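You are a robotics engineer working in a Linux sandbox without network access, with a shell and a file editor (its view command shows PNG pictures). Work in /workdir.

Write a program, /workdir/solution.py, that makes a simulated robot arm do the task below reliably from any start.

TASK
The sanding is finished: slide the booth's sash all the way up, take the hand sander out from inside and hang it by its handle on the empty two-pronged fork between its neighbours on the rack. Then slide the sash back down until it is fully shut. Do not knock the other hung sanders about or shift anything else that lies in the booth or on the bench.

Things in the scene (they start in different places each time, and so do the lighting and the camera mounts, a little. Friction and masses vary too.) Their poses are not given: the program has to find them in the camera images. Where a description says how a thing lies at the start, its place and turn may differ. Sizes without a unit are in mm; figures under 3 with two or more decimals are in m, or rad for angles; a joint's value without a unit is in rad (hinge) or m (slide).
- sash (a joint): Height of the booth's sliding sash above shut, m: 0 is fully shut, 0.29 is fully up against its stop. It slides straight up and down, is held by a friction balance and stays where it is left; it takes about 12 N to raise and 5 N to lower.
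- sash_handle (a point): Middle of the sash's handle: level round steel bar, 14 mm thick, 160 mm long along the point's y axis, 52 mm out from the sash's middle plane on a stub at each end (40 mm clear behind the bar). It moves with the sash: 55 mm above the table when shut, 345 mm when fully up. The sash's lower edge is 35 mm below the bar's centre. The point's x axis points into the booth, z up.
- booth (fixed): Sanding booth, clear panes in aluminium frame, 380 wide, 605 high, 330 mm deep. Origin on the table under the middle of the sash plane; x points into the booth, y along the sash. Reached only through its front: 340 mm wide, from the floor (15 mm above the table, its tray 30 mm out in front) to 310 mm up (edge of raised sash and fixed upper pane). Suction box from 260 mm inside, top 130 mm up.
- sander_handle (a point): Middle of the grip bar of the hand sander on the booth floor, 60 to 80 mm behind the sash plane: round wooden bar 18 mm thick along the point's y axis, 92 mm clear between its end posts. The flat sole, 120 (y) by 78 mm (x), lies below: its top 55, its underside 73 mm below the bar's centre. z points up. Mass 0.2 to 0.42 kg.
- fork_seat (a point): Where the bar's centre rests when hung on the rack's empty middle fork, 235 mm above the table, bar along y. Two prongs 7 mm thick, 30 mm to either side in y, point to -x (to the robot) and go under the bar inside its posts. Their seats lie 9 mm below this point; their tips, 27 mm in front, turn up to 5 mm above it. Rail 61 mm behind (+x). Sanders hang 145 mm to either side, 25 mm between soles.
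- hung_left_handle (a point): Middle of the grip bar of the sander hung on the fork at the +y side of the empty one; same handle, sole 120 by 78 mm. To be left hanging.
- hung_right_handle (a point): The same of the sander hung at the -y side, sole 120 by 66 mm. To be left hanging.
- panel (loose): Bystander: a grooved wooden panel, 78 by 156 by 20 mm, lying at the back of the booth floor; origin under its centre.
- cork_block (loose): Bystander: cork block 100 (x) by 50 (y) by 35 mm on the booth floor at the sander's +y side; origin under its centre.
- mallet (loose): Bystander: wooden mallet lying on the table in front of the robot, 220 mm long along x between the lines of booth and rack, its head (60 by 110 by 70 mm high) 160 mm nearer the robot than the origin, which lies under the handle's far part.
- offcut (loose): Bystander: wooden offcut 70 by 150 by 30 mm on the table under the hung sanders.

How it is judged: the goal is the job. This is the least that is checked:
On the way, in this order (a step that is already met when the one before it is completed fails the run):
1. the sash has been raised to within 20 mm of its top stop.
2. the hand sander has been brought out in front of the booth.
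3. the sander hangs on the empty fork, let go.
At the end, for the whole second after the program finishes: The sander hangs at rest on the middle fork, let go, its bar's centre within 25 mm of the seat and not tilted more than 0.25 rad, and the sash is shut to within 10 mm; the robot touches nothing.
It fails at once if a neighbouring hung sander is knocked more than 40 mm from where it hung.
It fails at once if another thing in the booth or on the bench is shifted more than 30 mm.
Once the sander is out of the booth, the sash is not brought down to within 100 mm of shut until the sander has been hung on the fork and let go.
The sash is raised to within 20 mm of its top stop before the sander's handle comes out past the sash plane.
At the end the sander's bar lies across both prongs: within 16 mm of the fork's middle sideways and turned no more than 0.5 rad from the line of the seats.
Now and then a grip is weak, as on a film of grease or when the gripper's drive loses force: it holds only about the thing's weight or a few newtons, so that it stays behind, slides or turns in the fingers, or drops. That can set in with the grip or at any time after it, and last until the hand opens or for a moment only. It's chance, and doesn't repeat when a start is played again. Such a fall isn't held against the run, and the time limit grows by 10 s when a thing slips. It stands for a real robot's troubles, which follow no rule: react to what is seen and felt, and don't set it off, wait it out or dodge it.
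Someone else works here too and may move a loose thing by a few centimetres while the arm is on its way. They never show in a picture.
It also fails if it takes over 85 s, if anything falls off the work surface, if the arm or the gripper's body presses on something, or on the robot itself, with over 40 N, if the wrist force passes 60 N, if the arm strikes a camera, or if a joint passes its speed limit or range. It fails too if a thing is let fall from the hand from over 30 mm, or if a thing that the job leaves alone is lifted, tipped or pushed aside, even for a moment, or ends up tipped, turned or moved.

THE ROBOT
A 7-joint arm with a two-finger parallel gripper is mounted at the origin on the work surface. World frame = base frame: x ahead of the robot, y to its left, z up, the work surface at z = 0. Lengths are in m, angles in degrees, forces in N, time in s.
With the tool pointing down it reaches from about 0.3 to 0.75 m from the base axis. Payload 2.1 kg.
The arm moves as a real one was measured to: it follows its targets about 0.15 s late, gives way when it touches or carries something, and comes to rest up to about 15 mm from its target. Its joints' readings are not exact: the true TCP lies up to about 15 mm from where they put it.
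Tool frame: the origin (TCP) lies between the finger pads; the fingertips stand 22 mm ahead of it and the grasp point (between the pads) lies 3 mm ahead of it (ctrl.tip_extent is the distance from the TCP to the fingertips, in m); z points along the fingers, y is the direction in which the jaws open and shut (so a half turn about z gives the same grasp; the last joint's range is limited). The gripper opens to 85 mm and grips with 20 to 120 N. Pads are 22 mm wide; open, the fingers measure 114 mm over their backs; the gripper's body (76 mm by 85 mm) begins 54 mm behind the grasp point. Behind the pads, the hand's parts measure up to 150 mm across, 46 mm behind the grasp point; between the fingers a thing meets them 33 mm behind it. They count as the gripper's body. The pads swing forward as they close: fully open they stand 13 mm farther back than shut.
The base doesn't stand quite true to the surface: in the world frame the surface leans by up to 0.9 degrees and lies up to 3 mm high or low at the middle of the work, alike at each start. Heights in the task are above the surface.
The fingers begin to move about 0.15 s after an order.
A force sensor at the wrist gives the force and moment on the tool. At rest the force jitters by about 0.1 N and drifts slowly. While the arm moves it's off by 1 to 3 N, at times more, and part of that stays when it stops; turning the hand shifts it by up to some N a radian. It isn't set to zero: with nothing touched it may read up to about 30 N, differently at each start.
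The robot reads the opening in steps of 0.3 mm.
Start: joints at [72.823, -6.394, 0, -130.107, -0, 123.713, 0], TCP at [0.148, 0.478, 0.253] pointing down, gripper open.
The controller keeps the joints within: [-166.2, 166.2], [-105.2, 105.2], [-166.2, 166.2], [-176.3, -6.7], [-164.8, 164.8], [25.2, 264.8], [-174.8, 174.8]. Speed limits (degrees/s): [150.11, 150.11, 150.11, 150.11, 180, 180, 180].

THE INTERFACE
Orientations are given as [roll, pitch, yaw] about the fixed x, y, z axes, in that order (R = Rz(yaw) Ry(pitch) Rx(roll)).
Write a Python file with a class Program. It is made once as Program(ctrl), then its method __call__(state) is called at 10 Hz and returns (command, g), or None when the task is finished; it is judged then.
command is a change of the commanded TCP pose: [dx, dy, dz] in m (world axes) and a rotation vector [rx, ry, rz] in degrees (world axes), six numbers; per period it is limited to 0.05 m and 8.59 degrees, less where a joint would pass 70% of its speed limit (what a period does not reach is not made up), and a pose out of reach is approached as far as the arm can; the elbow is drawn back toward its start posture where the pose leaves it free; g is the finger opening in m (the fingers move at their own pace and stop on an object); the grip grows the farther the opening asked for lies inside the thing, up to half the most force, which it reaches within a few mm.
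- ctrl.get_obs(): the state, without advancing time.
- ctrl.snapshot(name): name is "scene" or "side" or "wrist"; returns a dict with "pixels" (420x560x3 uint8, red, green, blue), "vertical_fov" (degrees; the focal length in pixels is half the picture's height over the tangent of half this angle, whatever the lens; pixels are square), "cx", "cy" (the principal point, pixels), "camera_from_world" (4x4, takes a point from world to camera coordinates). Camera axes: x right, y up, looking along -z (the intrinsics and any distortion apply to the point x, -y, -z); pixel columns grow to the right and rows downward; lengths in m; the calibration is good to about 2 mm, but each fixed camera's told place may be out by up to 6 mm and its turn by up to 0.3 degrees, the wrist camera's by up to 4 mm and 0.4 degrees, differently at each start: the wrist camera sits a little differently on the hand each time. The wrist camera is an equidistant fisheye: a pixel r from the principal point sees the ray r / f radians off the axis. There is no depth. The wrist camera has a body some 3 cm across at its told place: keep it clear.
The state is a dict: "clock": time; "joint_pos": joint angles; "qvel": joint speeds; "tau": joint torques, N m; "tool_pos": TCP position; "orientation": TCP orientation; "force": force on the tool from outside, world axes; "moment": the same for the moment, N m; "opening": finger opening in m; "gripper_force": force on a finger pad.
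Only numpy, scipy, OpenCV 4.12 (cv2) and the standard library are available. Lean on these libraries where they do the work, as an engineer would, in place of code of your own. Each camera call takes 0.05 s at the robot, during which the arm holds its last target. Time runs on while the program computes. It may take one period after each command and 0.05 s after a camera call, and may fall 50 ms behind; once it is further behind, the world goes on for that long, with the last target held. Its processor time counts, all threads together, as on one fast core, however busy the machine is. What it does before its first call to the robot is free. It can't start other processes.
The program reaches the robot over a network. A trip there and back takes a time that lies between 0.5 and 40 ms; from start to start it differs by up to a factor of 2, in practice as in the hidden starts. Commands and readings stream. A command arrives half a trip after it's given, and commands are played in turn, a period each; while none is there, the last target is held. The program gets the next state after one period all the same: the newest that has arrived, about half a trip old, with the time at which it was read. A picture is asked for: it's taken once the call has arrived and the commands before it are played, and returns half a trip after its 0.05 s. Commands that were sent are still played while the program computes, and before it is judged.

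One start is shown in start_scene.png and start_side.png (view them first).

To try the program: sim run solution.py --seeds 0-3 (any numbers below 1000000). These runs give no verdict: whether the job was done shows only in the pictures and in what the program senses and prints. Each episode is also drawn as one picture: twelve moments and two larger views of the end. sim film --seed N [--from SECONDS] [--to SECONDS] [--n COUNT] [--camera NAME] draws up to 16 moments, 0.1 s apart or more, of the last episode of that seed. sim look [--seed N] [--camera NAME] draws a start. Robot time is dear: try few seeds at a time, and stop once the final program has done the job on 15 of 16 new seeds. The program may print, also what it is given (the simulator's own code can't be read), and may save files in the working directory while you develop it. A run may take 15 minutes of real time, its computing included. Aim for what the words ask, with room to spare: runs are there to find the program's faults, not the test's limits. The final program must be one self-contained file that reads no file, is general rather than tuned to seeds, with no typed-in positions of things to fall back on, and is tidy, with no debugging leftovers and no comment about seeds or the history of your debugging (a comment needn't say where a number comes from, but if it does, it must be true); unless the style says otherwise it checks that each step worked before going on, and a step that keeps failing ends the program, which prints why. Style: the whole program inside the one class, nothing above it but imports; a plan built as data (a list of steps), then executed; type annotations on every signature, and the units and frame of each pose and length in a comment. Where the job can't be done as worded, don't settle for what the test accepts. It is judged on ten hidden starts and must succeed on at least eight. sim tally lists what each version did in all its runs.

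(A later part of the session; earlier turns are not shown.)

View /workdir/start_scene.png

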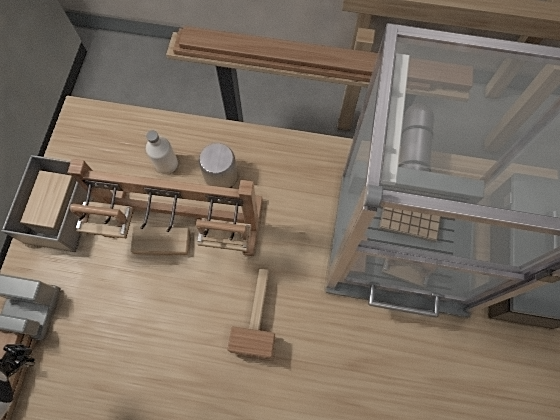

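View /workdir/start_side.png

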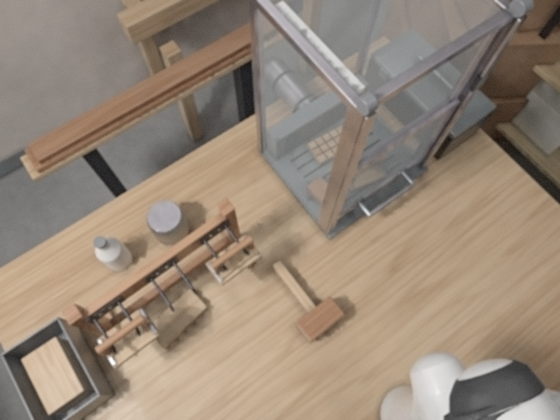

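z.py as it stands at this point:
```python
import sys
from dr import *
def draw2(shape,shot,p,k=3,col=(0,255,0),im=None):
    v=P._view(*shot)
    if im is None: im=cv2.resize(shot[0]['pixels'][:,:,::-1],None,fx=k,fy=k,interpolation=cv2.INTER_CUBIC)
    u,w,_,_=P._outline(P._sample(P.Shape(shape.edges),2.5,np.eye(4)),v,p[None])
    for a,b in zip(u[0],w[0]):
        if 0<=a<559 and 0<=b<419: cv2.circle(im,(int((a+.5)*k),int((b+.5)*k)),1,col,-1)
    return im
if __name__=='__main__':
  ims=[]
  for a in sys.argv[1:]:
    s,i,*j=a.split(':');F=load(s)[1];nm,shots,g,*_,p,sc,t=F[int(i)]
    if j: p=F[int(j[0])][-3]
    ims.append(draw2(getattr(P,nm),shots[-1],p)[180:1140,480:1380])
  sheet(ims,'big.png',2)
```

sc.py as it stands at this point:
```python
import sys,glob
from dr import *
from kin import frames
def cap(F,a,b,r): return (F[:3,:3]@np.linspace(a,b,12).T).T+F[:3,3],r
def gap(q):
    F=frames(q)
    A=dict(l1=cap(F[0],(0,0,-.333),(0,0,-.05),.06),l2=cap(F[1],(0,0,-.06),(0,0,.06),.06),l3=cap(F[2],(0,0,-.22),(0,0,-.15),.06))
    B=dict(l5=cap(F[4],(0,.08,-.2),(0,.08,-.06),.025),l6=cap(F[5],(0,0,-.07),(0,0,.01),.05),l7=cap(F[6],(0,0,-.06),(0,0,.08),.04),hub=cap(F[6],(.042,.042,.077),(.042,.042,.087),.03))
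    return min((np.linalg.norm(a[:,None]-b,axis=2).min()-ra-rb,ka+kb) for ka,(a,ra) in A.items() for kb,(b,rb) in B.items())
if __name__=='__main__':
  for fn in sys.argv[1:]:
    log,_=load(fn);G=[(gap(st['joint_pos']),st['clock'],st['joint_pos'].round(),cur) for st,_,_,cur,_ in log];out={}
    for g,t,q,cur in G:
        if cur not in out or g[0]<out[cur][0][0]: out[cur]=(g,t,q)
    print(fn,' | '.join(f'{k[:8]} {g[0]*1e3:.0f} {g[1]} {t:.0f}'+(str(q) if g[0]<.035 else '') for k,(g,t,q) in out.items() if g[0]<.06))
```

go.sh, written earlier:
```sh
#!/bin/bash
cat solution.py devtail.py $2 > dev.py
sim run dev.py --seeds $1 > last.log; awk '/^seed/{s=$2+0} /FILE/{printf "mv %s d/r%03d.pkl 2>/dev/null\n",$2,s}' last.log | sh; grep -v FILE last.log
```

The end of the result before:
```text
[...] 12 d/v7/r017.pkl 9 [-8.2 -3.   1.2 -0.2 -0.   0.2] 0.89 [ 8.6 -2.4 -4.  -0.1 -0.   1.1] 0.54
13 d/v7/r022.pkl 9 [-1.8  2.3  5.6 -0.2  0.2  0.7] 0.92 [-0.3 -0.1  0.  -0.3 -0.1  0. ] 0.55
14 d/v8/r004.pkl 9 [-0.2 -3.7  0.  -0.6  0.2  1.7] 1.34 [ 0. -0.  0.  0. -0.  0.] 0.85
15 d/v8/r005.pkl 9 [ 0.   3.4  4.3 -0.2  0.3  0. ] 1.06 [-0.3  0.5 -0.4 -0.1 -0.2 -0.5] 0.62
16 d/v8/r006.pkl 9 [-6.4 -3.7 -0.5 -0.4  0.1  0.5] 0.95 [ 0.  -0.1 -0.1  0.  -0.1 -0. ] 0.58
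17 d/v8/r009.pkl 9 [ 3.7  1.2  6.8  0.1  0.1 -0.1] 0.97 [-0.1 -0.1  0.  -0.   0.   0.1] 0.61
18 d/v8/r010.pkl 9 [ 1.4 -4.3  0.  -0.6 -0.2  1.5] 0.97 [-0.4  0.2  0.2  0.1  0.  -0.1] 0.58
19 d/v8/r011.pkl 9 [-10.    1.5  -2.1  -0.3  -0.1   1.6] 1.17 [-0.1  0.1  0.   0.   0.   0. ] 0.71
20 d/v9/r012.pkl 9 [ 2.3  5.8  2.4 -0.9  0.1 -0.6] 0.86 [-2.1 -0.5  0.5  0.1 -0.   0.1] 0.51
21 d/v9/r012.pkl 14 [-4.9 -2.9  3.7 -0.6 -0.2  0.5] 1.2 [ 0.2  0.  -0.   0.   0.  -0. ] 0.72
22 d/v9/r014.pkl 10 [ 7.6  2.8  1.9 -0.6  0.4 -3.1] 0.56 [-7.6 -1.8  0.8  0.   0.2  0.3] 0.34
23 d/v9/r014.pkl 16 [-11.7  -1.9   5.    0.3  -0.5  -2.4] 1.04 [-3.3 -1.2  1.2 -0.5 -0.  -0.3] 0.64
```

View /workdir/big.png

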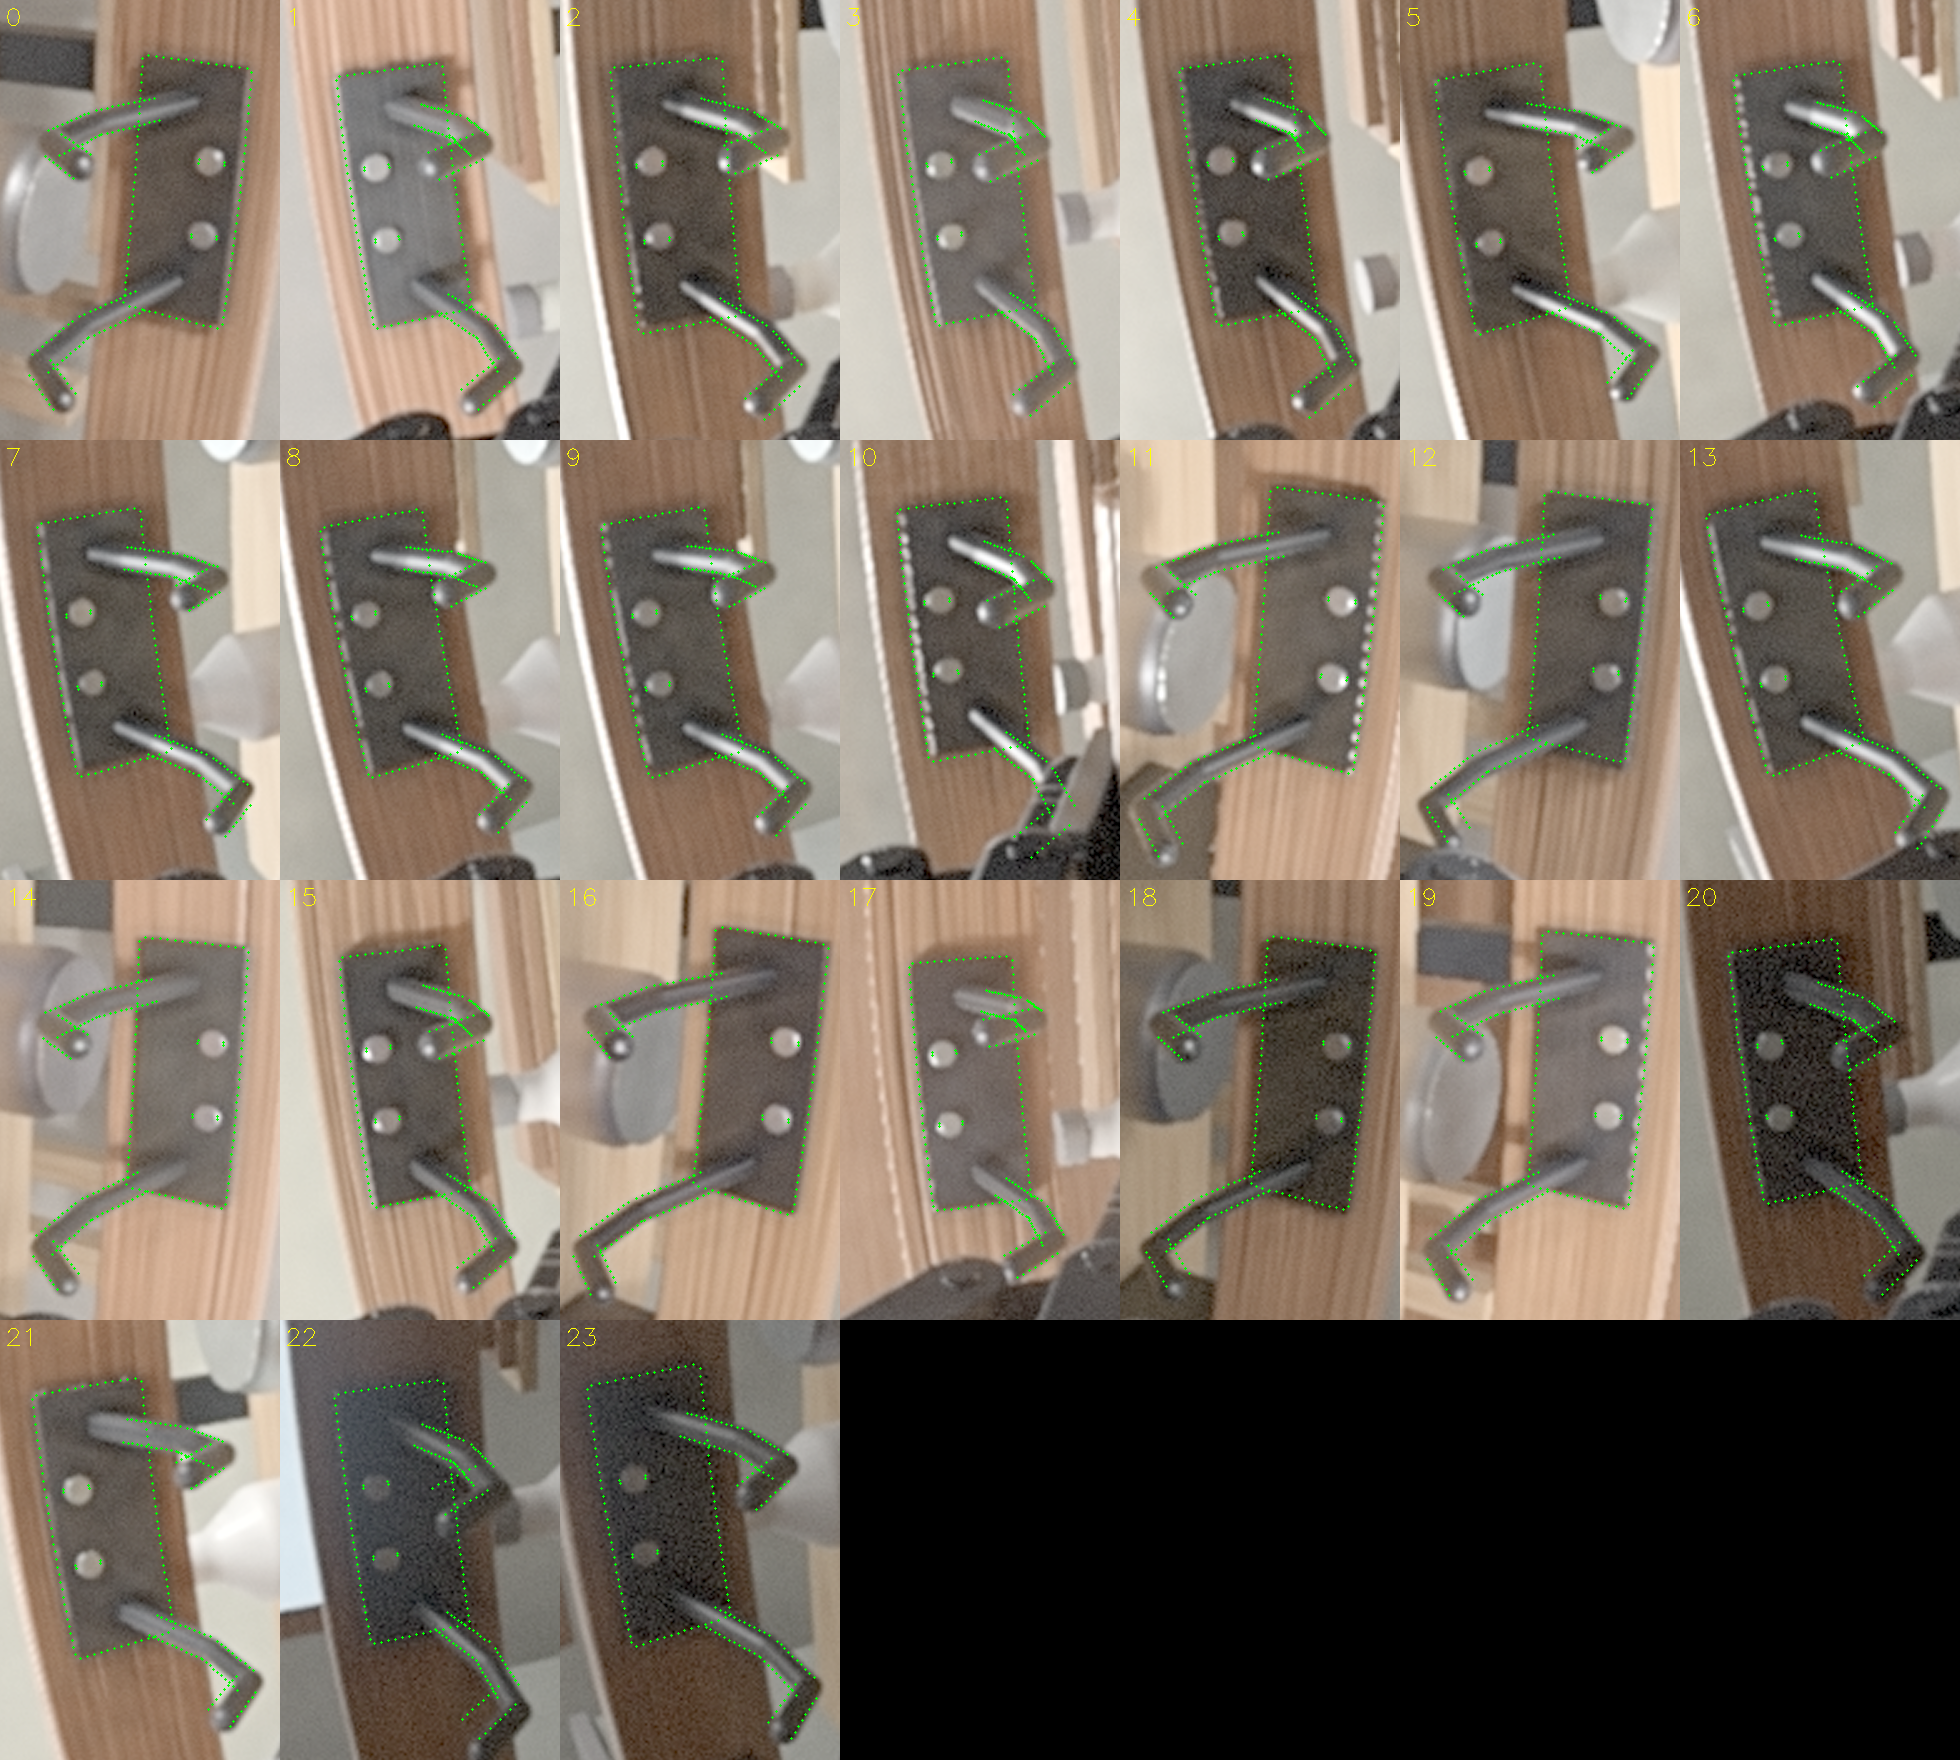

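```bash
cd /workdir && export OMP_NUM_THREADS=1; python3 - <<'E'
import pickle,glob
from z import *
p=P(None)
print([round(p._fit(P.SANDER,[P._view(*d[1])],d[2],(30,30,20,14,8,24),(5,5,5,15,9,8))[1],2) for d in pickle.load(open('truthF.pkl','rb'))])
print([(round(f[-2],2)) for fn in sorted(glob.glob('d/v[7-9]/*.pkl')) for f in load(fn)[1] if f[0]=='SANDER' and f[3][0]==30])
E
./go.sh 15,16,5,13 weak.py | grep -v -e PADS -e BOOTH -e RACK -e survey -e 'go to the' -e HANDLE;  python3 sc.py d/r015.pkl d/r016.pkl d/r005.pkl d/r013.pkl
```

```text
[0.25, 0.28, 0.41, 0.36, 0.41, 0.42, 0.38, 0.33, 0.39, 0.4, 0.41, 0.32, 0.26, 0.37, 0.29, 0.43, 0.3, 0.28, 0.29, 0.34, 0.33, 0.33, 0.22, 0.25]
[0.68, 0.69, 0.72, 0.84, 0.62, 0.67, 0.57, 0.71, 0.58, 0.76, 0.86, 0.49]
seed 15: ran (53.86 s, 3.11 s of it while the program computed)
  peaks (forces smoothed over 0.04 s; joint_speed as a share of its limit): {'wrist_N': 28.29, 'joint_speed': 0.72}
  printed:
    5.6 == raise the sash [ -51.  -31.   73. -163.  -22.  195.  146.]
    13.6 == pick up the sander [  -6.  -44.   28. -159.  -16.  169.  131.]
    15.3   SANDER [662.9 190.5  89.5  -0.2   0.5   7. ] d [ 9.3  5.9  4.8 -0.2  0.5  9.6] 0.88
    16.7   SANDER [661.8 189.1  88.9  -0.   -0.6   6.9] d [-1.3 -1.3 -0.6 -0.  -0.6 -0. ] 0.84
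    19.7   SANDER [666.5 189.4 107.5  -0.    0.8   7.3] d [ 2.2  0.3  2.3 -1.   0.  -0. ] 0.86
    19.7 == carry it to the rack [-113.  -54.  120. -126.  -31.  217.  158.]
    inject at 23.9
    24.7 == hang it [  10.  -47.  -76. -171.  -36.  180.   57.]
    25.0   SANDER [ 382.5 -241.1  220.7    1.9   -6.3    1.5] d [-13.7  -0.7  22.8   5.7  -2.5   0. ] 0.28
    25.0 s: could not hang it: cannot see the sander in the hand
    25.0 == pick up the sander [  11.  -50.  -78. -171.  -36.  180.   56.]
    25.0 == carry it to the rack [  11.  -50.  -78. -171.  -36.  180.   56.]
    25.3 s: could not carry it to the rack: the sander slipped out of the fingers
    25.3 == pick up the sander [  11.  -50.  -78. -171.  -36.  180.   56.]
    26.6   SANDER [ 296.4 -242.5   75.9   -1.1    0.5   -1.3] d [-67.5  12.4 -12.1  -1.1   0.5  -1.3] 0.66
    28.2   SANDER [ 298.7 -238.7   76.1   -1.4    0.1   -1. ] d [ 2.2  3.8  0.2 -1.4  0.1  0.3] 0.73
    32.3   SANDER [ 299.7 -233.6   95.4   -0.2   -0.2   -0.3] d [-4.   0.4  2.5 -0.9 -1.  -0. ] 0.67
    32.3 == carry it to the rack [  11.  -19.  -65. -169.  -25.  172.   61.]
    34.0 == hang it [  -1.  -34.  -39. -151.  -17.  138.   65.]
    34.6   SANDER [ 358.4 -260.9  268.3    0.1    0.7   -1.3] d [-0.2 -0.2 -1.5  0.5  0.3 -0.1] 0.73
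    34.6   FORK [ 469.2 -271.1  238.3   -0.    -0.2   -0.2] d [-5.6 -6.2  4.5 -0.  -0.2  0.7] 0.92
    36.7   SANDER [ 405.3 -270.1  267.2   -0.2    0.2   -0.2] d [-0.3 -0.1 -0.4  0.   0.3 -0.1] 0.66
    41.6   SANDER [ 466.2 -271.1  241.9   -1.5   -0.3   -1.2] d [-3.  -0.1  3.5 -1.5 -0.3 -0.9] 0.8
    41.6 == return to the booth [ -29.  -14.   -8. -132.   11.  132.   48.]
    45.0 == shut the sash [ -20.  -49.   45. -156.   29.  168.   98.]
    Done: the sander hangs on the fork and the sash is shut.
seed 16: ran (53.25 s, 9.47 s of it while the program computed)
  peaks (forces smoothed over 0.04 s; joint_speed as a share of its limit): {'wrist_N': 28.37, 'joint_speed': 0.72}
  printed:
    6.2 == raise the sash [  20.  -29.  -62. -166.  -45.  173.  -91.]
    13.8 == pick up the sander [  -8.  -59.  -25. -168.   10.  161. -128.]
    16.1   SANDER [ 576.8 -215.4   92.9   -0.3   -1.5    3.7] d [ 0.4 -4.8  6.7 -0.3 -1.5  3.9] 0.91
    17.7   SANDER [ 576.7 -216.2   91.    -0.    -1.1    4.8] d [-0.2 -0.8 -1.9 -0.  -1.1  1.1] 0.84
    20.8   SANDER [ 580.4 -220.6  110.6   -2.5    1.     2.6] d [-2.4  0.1  1.6  1.3 -2.7 -0.2] 0.82
    20.8 == carry it to the rack [  85.  -64. -113. -143.    3.  212. -165.]
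    inject at 24.0
    25.2 s: could not carry it to the rack: the sander slipped out of the fingers
    25.2 == pick up the sander [   6.  -36.   33. -168.   15.  159.  -68.]
    26.6   SANDER [484.8 102.1  90.1  -0.2  -0.2  45.8] d [120.3 -70.3   2.1  -0.2  -0.2  45.8] 0.26
    26.6   SANDER [473.4  77.   84.5 -17.2 -25.7  46.8] d [-25.9  -9.4  -5.6 -17.  -25.5   0.9] 0.24
    29.3   SANDER [466.3 334.2 106.4  -0.1  -0.8   1. ] d [101.8  51.7  18.4  -0.1  -0.8   1. ] 0.24
    29.3   SANDER [474.  344.4 121.9   5.4 -10.8   7.5] d [  8.1  10.1  15.4   5.6 -10.1   6.5] 0.31
    32.0   SANDER [442.4  67.5  86.5  -0.2   0.3  29.2] d [77.9  5.1 -1.5 -0.2  0.3 29.2] 0.23
    32.0   SANDER [423.2  42.2  91.9   6.2 -14.7  43.2] d [-29.1 -12.7   5.2   6.3 -15.1  14. ] 0.27
    32.0 s: could not pick up the sander: cannot see the sander standing on its sole
    32.0 == pick up the sander [  18.  -51.    4. -168.    3.  119.  -71.]
    33.9   SANDER [465.1 124.3  85.8  -0.4  -0.1  45.2] d [100.6 -48.1  -2.2  -0.4  -0.1  45.2] 0.25
    33.9   SANDER [467.9 115.   73.9   8.6  -9.4  47.1] d [ -4.6  -8.5 -12.    9.1  -9.3   1.8] 0.27
    36.4   SANDER [465.3 333.9 107.2  -0.1  -0.8   1.5] d [100.8  51.5  19.2  -0.1  -0.8   1.5] 0.24
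    36.4   SANDER [475.6 346.3 120.8   4.8 -10.7   6.7] d [10.8 12.1 13.4  5.  -9.9  5.2] 0.32
    38.7   SANDER [445.5  67.5  81.7  -0.3  -0.1  29.4] d [81.   5.1 -6.3 -0.3 -0.1 29.4] 0.24
    38.7   SANDER [423.8  40.3  86.9   6.7 -18.2  44.3] d [-32.3 -13.    5.1   7.  -18.3  14.8] 0.29
    38.7 s: could not pick up the sander: cannot see the sander standing on its sole
    38.7 == pick up the sander [  29.  -52.   -8. -168.   -7.  118.  -63.]
    40.2   SANDER [478.8 104.9  96.8  -0.2  -0.2  45.5] d [114.3 -67.5   8.8  -0.2  -0.2  45.5] 0.26
    40.2   SANDER [467.6  80.8  93.3 -15.2 -24.1  46.1] d [-25.   -8.9  -3.5 -15.  -24.    0.6] 0.24
    42.3   SANDER [466.2 334.6 106.7  -0.2  -0.9   1. ] d [101.7  52.2  18.7  -0.2  -0.9   1. ] 0.25
    42.3   SANDER [473.9 329.6 122.3   3.9 -10.9   5.6] d [  7.8  -5.3  15.5   4.1 -10.    4.5] 0.31
    44.8   SANDER [445.1  67.7  82.5  -0.3   0.2  29.8] d [80.7  5.3 -5.5 -0.3  0.2 29.8] 0.24
    44.8   SANDER [425.9  40.   85.1   6.8 -18.1  44.5] d [-30.5 -14.5   2.4   7.  -18.4  14.7] 0.3
    44.8 s: could not pick up the sander: cannot see the sander standing on its sole
    44.8 == pick up the sander [  36.  -53.  -15. -168.  -14.  117.  -58.]
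    46.4   SANDER [471.4 125.7  75.3   0.2  -0.1  46. ] d [106.9 -46.7 -12.7   0.2  -0.1  46. ] 0.25
    46.4   SANDER [481.4 127.   80.2 -10.3  12.8  39.1] d [  7.9  -6.3   5.  -10.5  12.9  -6.9] 0.28
    48.3   SANDER [466.3 334.  107.2  -0.1  -0.8   1. ] d [101.8  51.6  19.2  -0.1  -0.8   1. ] 0.24
    48.3   SANDER [476.5 344.8 120.8   6.2 -10.9   8.3] d [ 10.6  10.7  13.5   6.4 -10.2   7.3] 0.31
    51.1   SANDER [445.3  67.7  82.7  -0.2   0.1  30. ] d [80.8  5.3 -5.3 -0.2  0.1 30. ] 0.24
    51.1   SANDER [425.6  42.   84.5   5.3 -17.5  44.5] d [-29.9 -12.5   1.7   5.6 -17.6  14.4] 0.28
    51.1 s: could not pick up the sander: cannot see the sander standing on its sole
    Giving up: 'pick up the sander' failed 4 times.
seed 5: ran (55.58 s, 3.03 s of it while the program computed)
  peaks (forces smoothed over 0.04 s; joint_speed as a share of its limit): {'wrist_N': 26.42, 'joint_speed': 0.69}
  printed:
    5.9 == raise the sash [  15.  -45.  -68. -165.  -55.  159.  -92.]
    13.4 == pick up the sander [  -9.  -66.  -35. -167.   -2.  155. -127.]
    15.5   SANDER [ 546.8 -291.1   92.9   -0.7   -0.3    9.1] d [ 10.3 -37.5   6.2  -0.7  -0.3  10.5] 0.92
    17.1   SANDER [ 545.1 -293.1   89.    -0.9    0.1    9.4] d [-1.9 -1.8 -3.9 -0.9  0.1  0.2] 0.9
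    20.5   SANDER [ 548.6 -295.8  108.3   -2.    -0.6    8.6] d [ 0.2 -0.4  1.7  0.1 -0.8 -0.2] 0.84
    20.5 == carry it to the rack [  71.  -66. -114. -139.   -9.  195. -164.]
    inject at 21.7
    22.9 s: could not carry it to the rack: the sander slipped out of the fingers
    22.9 == pick up the sander [  14.  -32.  -56. -170.    6.  181. -141.]
    24.0   SANDER [ 393.2 -216.1   85.7   -1.    -1.4   19.8] d [ 5.2  8.6 -2.3 -1.  -1.4 19.8] 0.63
    24.0   SANDER [ 388.4 -216.3   85.9   -2.7   -6.9   19.2] d [-4.5  1.4  0.4 -1.8 -5.5 -0.7] 0.71
    26.5   SANDER [ 393.1 -212.7   80.8   -2.1   -4.5   20. ] d [ 1.1  3.2 -4.9 -2.1 -4.5  0.2] 0.84
    29.9   SANDER [ 395.1 -212.6  105.3   -4.6   -9.8   18.2] d [ 2.8  0.1 -1.  -8.3 -2.2 -0.2] 0.9
    29.9 == carry it to the rack [  46.  -51. -105. -164.   -8.  187. -172.]
    34.5 == hang it [ -18.  -32.   63. -153.  -11.  163.  -24.]
    35.1   SANDER [412.3 299.5 245.2   0.1  -0.4  -9.5] d [-0.3 -0.4  0.  -0.1  0.4 -0.1] 0.73
    35.1   FORK [522.7 282.7 241.3  -0.2  -0.3  -9.7] d [-0.5  0.6  7.  -0.2 -0.3 -0.1] 0.95
    36.6   SANDER [458.3 297.2 264.2  -0.1   0.8  -9.5] d [ 0.  -0.1 -0.2 -0.1 -0.3  0. ] 0.74
    41.8   SANDER [525.2 284.  242.6  -0.7  -0.4  -9.5] d [ 2.3  1.6  1.3 -0.7 -0.4  0.2] 0.81
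    41.8 == return to the booth [  17.  -12.   24. -136.  -47.  143.   -4.]
    46.0 == shut the sash [   8.  -78.  -53. -164.  -46.  147.  -97.]
    Done: the sander hangs on the fork and the sash is shut.
seed 13: ran (47.23 s, 2.48 s of it while the program computed)
  peaks (forces smoothed over 0.04 s; joint_speed as a share of its limit): {'wrist_N': 27.75, 'joint_speed': 0.72}
  printed:
    5.2 == raise the sash [  21.  -38.  -52. -165.  -46.  153.  -79.]
    13.4 == pick up the sander [   0.  -68.  -27. -168.  -19.  150.  -98.]
    15.2   SANDER [ 565.6 -156.5   91.4   -0.9    0.5   -2.8] d [ 3.4  5.3  4.2 -0.9  0.5 -1.6] 0.85
    17.8   SANDER [ 566.1 -155.    91.7   -0.4   -0.6   -3.2] d [ 0.4  1.5  0.3 -0.4 -0.6 -0.4] 0.84
    20.8   SANDER [ 566.  -158.4  111.7   -0.    -2.4   -4.3] d [-2.3 -0.3 -1.8 -1.9 -0.4  0. ] 0.86
    20.8 == carry it to the rack [  96.  -64. -115. -148.    9.  234. -157.]
    inject at 25.0
    26.7 == hang it [ -34.  -58.   93. -153.   19.  175.  -31.]
    27.3   SANDER [431.7 316.9 215.7  -2.1   8.8 -11.1] d [-1.5 -0.5 12.5  8.5 -3.  -0.1] 0.76
    27.3   FORK [531.3 307.6 239.8  -0.8  -0.1  -8.1] d [-2.4  2.4  5.1 -0.8 -0.1 -0.5] 1.1
    28.9   SANDER [464.4 315.9 267.4  -0.2  -0.2  -7.8] d [-0.3  0.5 -1.1  0.2  0.1 -0.1] 0.88
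    34.8   SANDER [533.6 304.9 242.7  -1.1   0.1 -10. ] d [ 2.7 -2.4  2.9 -1.1  0.1 -1.9] 0.8
    34.8 == return to the booth [ -35.  -37.   77. -142.  -20.  164.  -15.]
    37.8 == shut the sash [   6.  -69.  -32. -166.  -31.  147.  -89.]
    Done: the sander hangs on the fork and the sash is shut.
seed 5 drawn, picture: /workdir/pics/film_54_5.png
seed 13 drawn, picture: /workdir/pics/film_54_13.png
seed 15 drawn, picture: /workdir/pics/film_54_15.png
seed 16 drawn, picture: /workdir/pics/film_54_16.png
4 run
d/r015.pkl pick up  44 l2l6 25 | carry it 44 l2l6 25 | hang it 45 l2l6 25
d/r016.pkl raise th 59 l2l6 7 | carry it 60 l2l6 23
d/r005.pkl go to th 48 l2l5 4 | raise th 41 l2l5 7 | pick up  51 l2l6 26 | carry it 53 l2l6 22
d/r013.pkl raise th 59 l2l6 9
```

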